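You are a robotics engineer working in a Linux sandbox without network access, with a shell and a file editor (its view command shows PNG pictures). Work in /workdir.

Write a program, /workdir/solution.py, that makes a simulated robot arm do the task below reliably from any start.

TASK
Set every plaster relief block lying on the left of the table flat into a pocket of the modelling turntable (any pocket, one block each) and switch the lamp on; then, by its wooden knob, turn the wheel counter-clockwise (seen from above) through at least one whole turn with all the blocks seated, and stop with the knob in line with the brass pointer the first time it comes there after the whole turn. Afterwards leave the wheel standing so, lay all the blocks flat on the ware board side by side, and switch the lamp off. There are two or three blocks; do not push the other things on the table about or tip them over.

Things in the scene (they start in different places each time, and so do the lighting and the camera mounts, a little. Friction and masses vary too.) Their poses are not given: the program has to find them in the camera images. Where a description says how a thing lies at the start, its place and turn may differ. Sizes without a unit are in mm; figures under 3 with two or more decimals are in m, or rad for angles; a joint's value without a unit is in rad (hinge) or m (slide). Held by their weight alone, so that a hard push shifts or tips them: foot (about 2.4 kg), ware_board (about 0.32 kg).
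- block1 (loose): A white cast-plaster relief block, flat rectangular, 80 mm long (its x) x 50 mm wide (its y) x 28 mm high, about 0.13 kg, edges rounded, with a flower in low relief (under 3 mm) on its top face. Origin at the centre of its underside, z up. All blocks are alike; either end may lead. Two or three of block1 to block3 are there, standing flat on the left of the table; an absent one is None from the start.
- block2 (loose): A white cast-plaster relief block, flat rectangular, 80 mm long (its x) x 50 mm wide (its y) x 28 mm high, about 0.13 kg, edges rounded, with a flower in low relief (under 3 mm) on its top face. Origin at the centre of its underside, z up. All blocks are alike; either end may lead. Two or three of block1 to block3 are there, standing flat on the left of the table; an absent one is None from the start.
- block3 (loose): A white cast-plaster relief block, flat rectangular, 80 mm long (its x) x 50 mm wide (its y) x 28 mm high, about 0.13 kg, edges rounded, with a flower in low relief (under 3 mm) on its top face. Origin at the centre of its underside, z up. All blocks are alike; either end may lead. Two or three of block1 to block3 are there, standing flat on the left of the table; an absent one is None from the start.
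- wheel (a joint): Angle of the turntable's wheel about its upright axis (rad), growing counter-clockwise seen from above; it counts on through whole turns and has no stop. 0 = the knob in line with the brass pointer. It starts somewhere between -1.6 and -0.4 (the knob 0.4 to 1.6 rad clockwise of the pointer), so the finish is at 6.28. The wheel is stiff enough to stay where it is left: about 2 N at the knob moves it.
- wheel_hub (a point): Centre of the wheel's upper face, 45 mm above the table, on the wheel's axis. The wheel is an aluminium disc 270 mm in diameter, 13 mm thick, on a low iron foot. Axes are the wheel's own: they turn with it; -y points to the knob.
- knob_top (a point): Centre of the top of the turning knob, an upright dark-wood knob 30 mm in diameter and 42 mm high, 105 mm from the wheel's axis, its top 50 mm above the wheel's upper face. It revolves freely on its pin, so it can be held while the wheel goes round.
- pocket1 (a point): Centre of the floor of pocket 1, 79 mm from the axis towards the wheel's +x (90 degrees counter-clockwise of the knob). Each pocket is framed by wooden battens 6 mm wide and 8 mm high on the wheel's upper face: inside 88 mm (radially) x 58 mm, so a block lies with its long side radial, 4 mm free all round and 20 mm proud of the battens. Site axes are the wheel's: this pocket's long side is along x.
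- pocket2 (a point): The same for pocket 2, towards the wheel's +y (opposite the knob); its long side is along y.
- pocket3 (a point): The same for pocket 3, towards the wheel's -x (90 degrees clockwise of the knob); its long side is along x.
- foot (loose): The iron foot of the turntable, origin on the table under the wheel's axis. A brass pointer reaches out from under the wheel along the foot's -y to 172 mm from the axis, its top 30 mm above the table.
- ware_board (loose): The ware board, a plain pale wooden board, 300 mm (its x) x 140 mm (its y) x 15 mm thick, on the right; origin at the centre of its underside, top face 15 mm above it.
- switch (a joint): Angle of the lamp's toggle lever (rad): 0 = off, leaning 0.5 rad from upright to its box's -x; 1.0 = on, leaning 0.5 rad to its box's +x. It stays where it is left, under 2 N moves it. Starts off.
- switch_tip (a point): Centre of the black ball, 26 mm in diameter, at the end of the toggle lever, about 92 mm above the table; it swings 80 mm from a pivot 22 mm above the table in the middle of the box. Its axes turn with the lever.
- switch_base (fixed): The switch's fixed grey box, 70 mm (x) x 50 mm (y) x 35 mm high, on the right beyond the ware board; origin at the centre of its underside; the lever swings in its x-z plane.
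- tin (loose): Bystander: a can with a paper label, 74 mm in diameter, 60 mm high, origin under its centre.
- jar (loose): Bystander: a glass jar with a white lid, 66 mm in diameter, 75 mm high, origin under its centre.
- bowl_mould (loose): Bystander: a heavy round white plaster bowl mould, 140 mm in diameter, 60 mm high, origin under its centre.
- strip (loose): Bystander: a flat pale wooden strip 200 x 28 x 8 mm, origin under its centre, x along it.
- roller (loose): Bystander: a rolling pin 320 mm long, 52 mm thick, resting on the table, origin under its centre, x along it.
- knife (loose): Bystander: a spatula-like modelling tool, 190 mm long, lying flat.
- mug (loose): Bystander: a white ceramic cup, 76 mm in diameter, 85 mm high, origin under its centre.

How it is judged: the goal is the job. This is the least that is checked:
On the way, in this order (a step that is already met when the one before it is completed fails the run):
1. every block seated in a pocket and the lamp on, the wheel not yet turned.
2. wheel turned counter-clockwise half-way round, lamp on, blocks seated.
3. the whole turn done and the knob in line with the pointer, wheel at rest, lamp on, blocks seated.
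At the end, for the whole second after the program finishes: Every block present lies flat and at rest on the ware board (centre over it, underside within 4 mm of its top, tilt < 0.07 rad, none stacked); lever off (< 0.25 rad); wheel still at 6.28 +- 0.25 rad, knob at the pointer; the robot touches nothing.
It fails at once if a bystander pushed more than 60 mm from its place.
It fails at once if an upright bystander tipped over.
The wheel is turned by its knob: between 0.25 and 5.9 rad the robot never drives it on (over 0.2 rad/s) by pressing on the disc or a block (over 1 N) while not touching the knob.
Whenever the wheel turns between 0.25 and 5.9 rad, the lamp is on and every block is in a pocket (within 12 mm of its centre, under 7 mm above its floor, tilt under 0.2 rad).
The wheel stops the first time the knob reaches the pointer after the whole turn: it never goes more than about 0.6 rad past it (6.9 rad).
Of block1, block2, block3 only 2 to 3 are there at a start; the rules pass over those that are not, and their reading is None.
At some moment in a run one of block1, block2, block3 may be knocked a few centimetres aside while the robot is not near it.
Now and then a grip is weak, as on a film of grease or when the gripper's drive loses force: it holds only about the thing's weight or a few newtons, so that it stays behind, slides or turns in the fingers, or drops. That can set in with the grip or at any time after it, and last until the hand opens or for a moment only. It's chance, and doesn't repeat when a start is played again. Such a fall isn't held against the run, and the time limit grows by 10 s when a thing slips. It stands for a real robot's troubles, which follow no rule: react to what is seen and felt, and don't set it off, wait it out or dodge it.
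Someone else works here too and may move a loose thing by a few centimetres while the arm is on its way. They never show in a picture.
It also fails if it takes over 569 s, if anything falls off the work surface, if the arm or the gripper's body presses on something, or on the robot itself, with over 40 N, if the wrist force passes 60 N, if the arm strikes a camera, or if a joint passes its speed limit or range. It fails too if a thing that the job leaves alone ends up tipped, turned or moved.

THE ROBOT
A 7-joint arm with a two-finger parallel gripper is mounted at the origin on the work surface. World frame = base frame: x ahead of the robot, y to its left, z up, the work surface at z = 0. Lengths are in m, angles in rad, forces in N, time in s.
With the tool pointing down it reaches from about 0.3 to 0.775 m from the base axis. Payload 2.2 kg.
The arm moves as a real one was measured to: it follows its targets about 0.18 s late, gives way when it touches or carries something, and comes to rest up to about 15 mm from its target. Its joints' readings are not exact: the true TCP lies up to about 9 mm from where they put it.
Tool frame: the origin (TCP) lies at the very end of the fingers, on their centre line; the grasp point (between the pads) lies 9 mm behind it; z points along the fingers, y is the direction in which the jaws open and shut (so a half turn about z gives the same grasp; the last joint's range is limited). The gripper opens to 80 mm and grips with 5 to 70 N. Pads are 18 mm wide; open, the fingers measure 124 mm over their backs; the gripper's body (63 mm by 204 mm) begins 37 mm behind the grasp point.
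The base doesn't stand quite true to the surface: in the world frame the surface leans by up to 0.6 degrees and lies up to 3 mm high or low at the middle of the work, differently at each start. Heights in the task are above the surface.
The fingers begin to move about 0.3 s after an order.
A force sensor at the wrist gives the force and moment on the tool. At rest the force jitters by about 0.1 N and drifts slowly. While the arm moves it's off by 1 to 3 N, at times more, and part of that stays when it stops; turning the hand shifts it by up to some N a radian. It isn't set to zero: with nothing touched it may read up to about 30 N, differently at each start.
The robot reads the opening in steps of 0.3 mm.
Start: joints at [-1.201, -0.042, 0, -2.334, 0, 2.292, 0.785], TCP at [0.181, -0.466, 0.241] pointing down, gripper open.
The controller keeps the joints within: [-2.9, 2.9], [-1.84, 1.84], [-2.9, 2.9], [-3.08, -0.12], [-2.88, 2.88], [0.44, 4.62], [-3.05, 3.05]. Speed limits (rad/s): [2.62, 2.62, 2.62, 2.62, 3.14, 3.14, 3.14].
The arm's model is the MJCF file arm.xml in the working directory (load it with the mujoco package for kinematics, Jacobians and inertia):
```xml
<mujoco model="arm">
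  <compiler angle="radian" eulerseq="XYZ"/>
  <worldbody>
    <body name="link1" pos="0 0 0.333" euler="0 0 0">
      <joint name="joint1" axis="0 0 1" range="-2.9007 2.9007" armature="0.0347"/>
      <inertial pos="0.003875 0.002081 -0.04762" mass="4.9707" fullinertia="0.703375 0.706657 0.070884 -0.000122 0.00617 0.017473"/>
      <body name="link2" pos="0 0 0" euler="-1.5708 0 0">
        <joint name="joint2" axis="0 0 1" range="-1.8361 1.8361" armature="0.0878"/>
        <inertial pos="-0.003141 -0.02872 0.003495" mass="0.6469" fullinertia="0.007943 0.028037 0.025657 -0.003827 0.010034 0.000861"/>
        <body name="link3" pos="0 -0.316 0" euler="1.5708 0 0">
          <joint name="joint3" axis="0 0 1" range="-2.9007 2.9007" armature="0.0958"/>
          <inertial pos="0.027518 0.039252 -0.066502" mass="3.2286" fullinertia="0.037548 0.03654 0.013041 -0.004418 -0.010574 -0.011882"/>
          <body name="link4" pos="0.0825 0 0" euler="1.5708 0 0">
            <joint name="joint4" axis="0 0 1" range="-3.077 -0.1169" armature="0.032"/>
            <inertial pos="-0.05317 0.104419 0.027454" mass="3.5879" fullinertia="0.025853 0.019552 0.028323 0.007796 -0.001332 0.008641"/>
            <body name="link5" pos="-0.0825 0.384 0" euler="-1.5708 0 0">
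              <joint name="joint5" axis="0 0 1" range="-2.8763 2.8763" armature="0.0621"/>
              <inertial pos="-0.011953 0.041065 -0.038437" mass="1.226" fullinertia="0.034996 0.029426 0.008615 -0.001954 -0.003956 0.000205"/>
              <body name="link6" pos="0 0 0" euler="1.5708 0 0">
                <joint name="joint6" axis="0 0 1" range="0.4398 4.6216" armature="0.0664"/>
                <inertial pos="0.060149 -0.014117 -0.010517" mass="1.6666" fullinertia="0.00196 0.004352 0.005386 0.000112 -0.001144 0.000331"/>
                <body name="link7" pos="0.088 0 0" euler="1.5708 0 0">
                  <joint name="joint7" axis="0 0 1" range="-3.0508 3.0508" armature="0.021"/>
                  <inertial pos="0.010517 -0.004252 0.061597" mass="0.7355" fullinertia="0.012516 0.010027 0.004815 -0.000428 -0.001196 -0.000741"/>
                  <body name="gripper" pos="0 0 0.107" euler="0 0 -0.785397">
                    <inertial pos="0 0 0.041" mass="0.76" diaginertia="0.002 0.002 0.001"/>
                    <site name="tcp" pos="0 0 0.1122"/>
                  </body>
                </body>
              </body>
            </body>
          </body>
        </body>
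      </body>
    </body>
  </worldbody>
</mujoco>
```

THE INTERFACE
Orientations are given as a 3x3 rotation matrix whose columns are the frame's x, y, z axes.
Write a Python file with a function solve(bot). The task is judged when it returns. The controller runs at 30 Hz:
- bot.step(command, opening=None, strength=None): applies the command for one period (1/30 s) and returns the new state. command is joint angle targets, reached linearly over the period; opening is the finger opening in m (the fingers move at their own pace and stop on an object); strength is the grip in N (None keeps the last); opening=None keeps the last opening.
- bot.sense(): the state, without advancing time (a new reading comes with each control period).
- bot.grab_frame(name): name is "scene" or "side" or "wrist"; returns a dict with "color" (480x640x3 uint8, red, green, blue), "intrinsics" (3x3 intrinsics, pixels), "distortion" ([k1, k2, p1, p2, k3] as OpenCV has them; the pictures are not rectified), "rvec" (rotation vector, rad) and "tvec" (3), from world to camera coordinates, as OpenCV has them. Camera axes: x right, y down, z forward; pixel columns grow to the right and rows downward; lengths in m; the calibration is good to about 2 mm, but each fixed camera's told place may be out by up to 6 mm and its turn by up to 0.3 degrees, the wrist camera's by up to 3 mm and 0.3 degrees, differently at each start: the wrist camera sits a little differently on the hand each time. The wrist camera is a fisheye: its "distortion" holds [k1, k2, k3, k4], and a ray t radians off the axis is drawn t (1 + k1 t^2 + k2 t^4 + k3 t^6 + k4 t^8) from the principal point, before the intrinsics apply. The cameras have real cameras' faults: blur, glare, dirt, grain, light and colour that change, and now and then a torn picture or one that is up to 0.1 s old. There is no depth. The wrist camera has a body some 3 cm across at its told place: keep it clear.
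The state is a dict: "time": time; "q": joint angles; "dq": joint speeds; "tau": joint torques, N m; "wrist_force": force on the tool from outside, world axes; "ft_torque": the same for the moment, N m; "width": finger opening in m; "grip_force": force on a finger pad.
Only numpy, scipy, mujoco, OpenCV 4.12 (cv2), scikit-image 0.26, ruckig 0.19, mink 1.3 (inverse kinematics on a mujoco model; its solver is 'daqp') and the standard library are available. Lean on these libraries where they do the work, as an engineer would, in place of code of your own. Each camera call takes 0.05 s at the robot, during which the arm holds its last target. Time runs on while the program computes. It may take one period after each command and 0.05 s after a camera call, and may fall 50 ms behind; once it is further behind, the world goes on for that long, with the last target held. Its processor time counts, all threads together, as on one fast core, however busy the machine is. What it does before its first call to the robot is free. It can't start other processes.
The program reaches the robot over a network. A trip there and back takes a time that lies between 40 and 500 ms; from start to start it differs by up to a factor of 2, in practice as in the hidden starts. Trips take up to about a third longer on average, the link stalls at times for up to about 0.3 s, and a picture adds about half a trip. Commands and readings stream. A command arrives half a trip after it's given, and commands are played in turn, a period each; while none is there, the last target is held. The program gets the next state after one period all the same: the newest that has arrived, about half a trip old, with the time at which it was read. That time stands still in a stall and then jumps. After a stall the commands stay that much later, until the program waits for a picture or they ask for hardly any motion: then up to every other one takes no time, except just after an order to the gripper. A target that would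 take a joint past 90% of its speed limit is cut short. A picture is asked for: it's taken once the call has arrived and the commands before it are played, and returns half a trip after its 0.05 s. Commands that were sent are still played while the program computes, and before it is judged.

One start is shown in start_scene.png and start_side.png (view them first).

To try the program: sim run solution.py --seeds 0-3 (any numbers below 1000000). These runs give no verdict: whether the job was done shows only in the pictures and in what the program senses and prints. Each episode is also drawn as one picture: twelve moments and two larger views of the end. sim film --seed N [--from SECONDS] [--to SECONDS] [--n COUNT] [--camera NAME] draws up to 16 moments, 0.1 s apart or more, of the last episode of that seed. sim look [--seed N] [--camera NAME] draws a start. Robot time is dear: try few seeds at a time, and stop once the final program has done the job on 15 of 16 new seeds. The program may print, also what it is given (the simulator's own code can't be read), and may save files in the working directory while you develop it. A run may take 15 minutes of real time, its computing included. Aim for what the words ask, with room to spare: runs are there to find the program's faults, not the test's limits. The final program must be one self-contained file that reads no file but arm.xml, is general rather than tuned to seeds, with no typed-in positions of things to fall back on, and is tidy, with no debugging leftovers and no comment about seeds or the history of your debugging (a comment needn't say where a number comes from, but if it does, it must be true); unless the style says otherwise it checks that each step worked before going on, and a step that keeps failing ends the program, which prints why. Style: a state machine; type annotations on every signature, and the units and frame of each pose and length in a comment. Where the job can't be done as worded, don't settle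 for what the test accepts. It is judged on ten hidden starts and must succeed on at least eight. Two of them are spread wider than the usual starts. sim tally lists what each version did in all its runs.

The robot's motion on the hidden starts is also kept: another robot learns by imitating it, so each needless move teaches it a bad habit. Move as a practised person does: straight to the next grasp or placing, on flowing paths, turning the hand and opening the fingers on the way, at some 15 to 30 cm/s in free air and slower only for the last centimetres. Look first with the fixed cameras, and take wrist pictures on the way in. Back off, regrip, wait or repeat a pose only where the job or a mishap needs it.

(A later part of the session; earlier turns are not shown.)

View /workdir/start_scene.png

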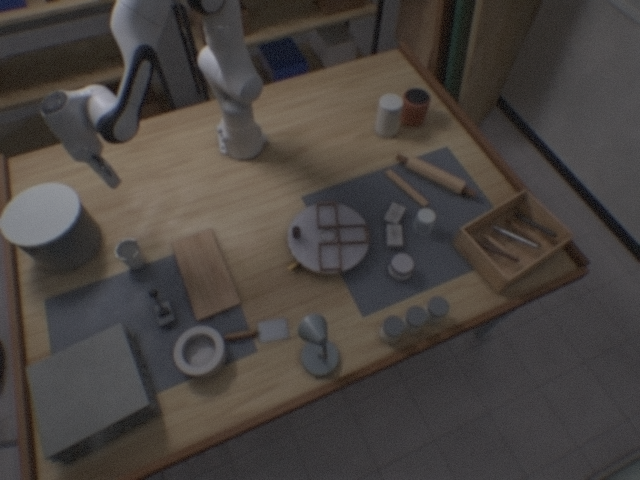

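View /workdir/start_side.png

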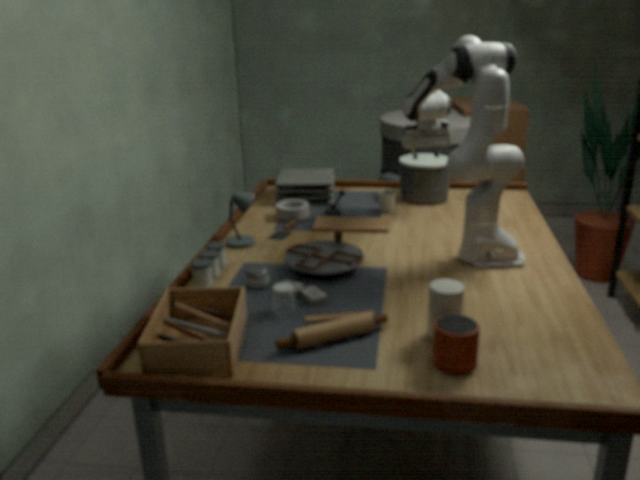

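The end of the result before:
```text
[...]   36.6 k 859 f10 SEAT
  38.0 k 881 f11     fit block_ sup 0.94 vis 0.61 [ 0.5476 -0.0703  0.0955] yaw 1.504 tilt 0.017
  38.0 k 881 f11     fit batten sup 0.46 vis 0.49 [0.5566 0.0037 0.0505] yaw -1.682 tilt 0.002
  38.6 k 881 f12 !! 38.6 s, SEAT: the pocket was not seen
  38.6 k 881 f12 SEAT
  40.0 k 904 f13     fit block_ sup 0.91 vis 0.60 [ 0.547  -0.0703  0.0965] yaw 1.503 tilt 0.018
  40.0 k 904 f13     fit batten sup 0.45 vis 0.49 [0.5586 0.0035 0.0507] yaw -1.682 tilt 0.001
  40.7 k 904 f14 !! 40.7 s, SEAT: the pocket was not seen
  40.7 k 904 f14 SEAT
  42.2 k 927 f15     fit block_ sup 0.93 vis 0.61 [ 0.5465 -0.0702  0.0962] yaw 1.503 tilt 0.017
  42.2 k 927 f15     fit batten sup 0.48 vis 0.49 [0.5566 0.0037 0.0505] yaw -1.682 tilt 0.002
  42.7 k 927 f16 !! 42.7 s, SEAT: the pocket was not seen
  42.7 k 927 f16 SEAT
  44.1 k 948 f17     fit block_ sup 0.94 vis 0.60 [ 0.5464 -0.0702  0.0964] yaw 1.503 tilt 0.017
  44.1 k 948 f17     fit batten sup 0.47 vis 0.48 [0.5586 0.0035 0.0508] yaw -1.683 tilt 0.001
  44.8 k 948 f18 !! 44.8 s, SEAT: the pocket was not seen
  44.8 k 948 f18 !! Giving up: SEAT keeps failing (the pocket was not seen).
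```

View /workdir/pics/b.png

```bash
cd /workdir/dev; python show.py 13 3 4 5 6 7 9 -q
```

View /workdir/pics/a.png

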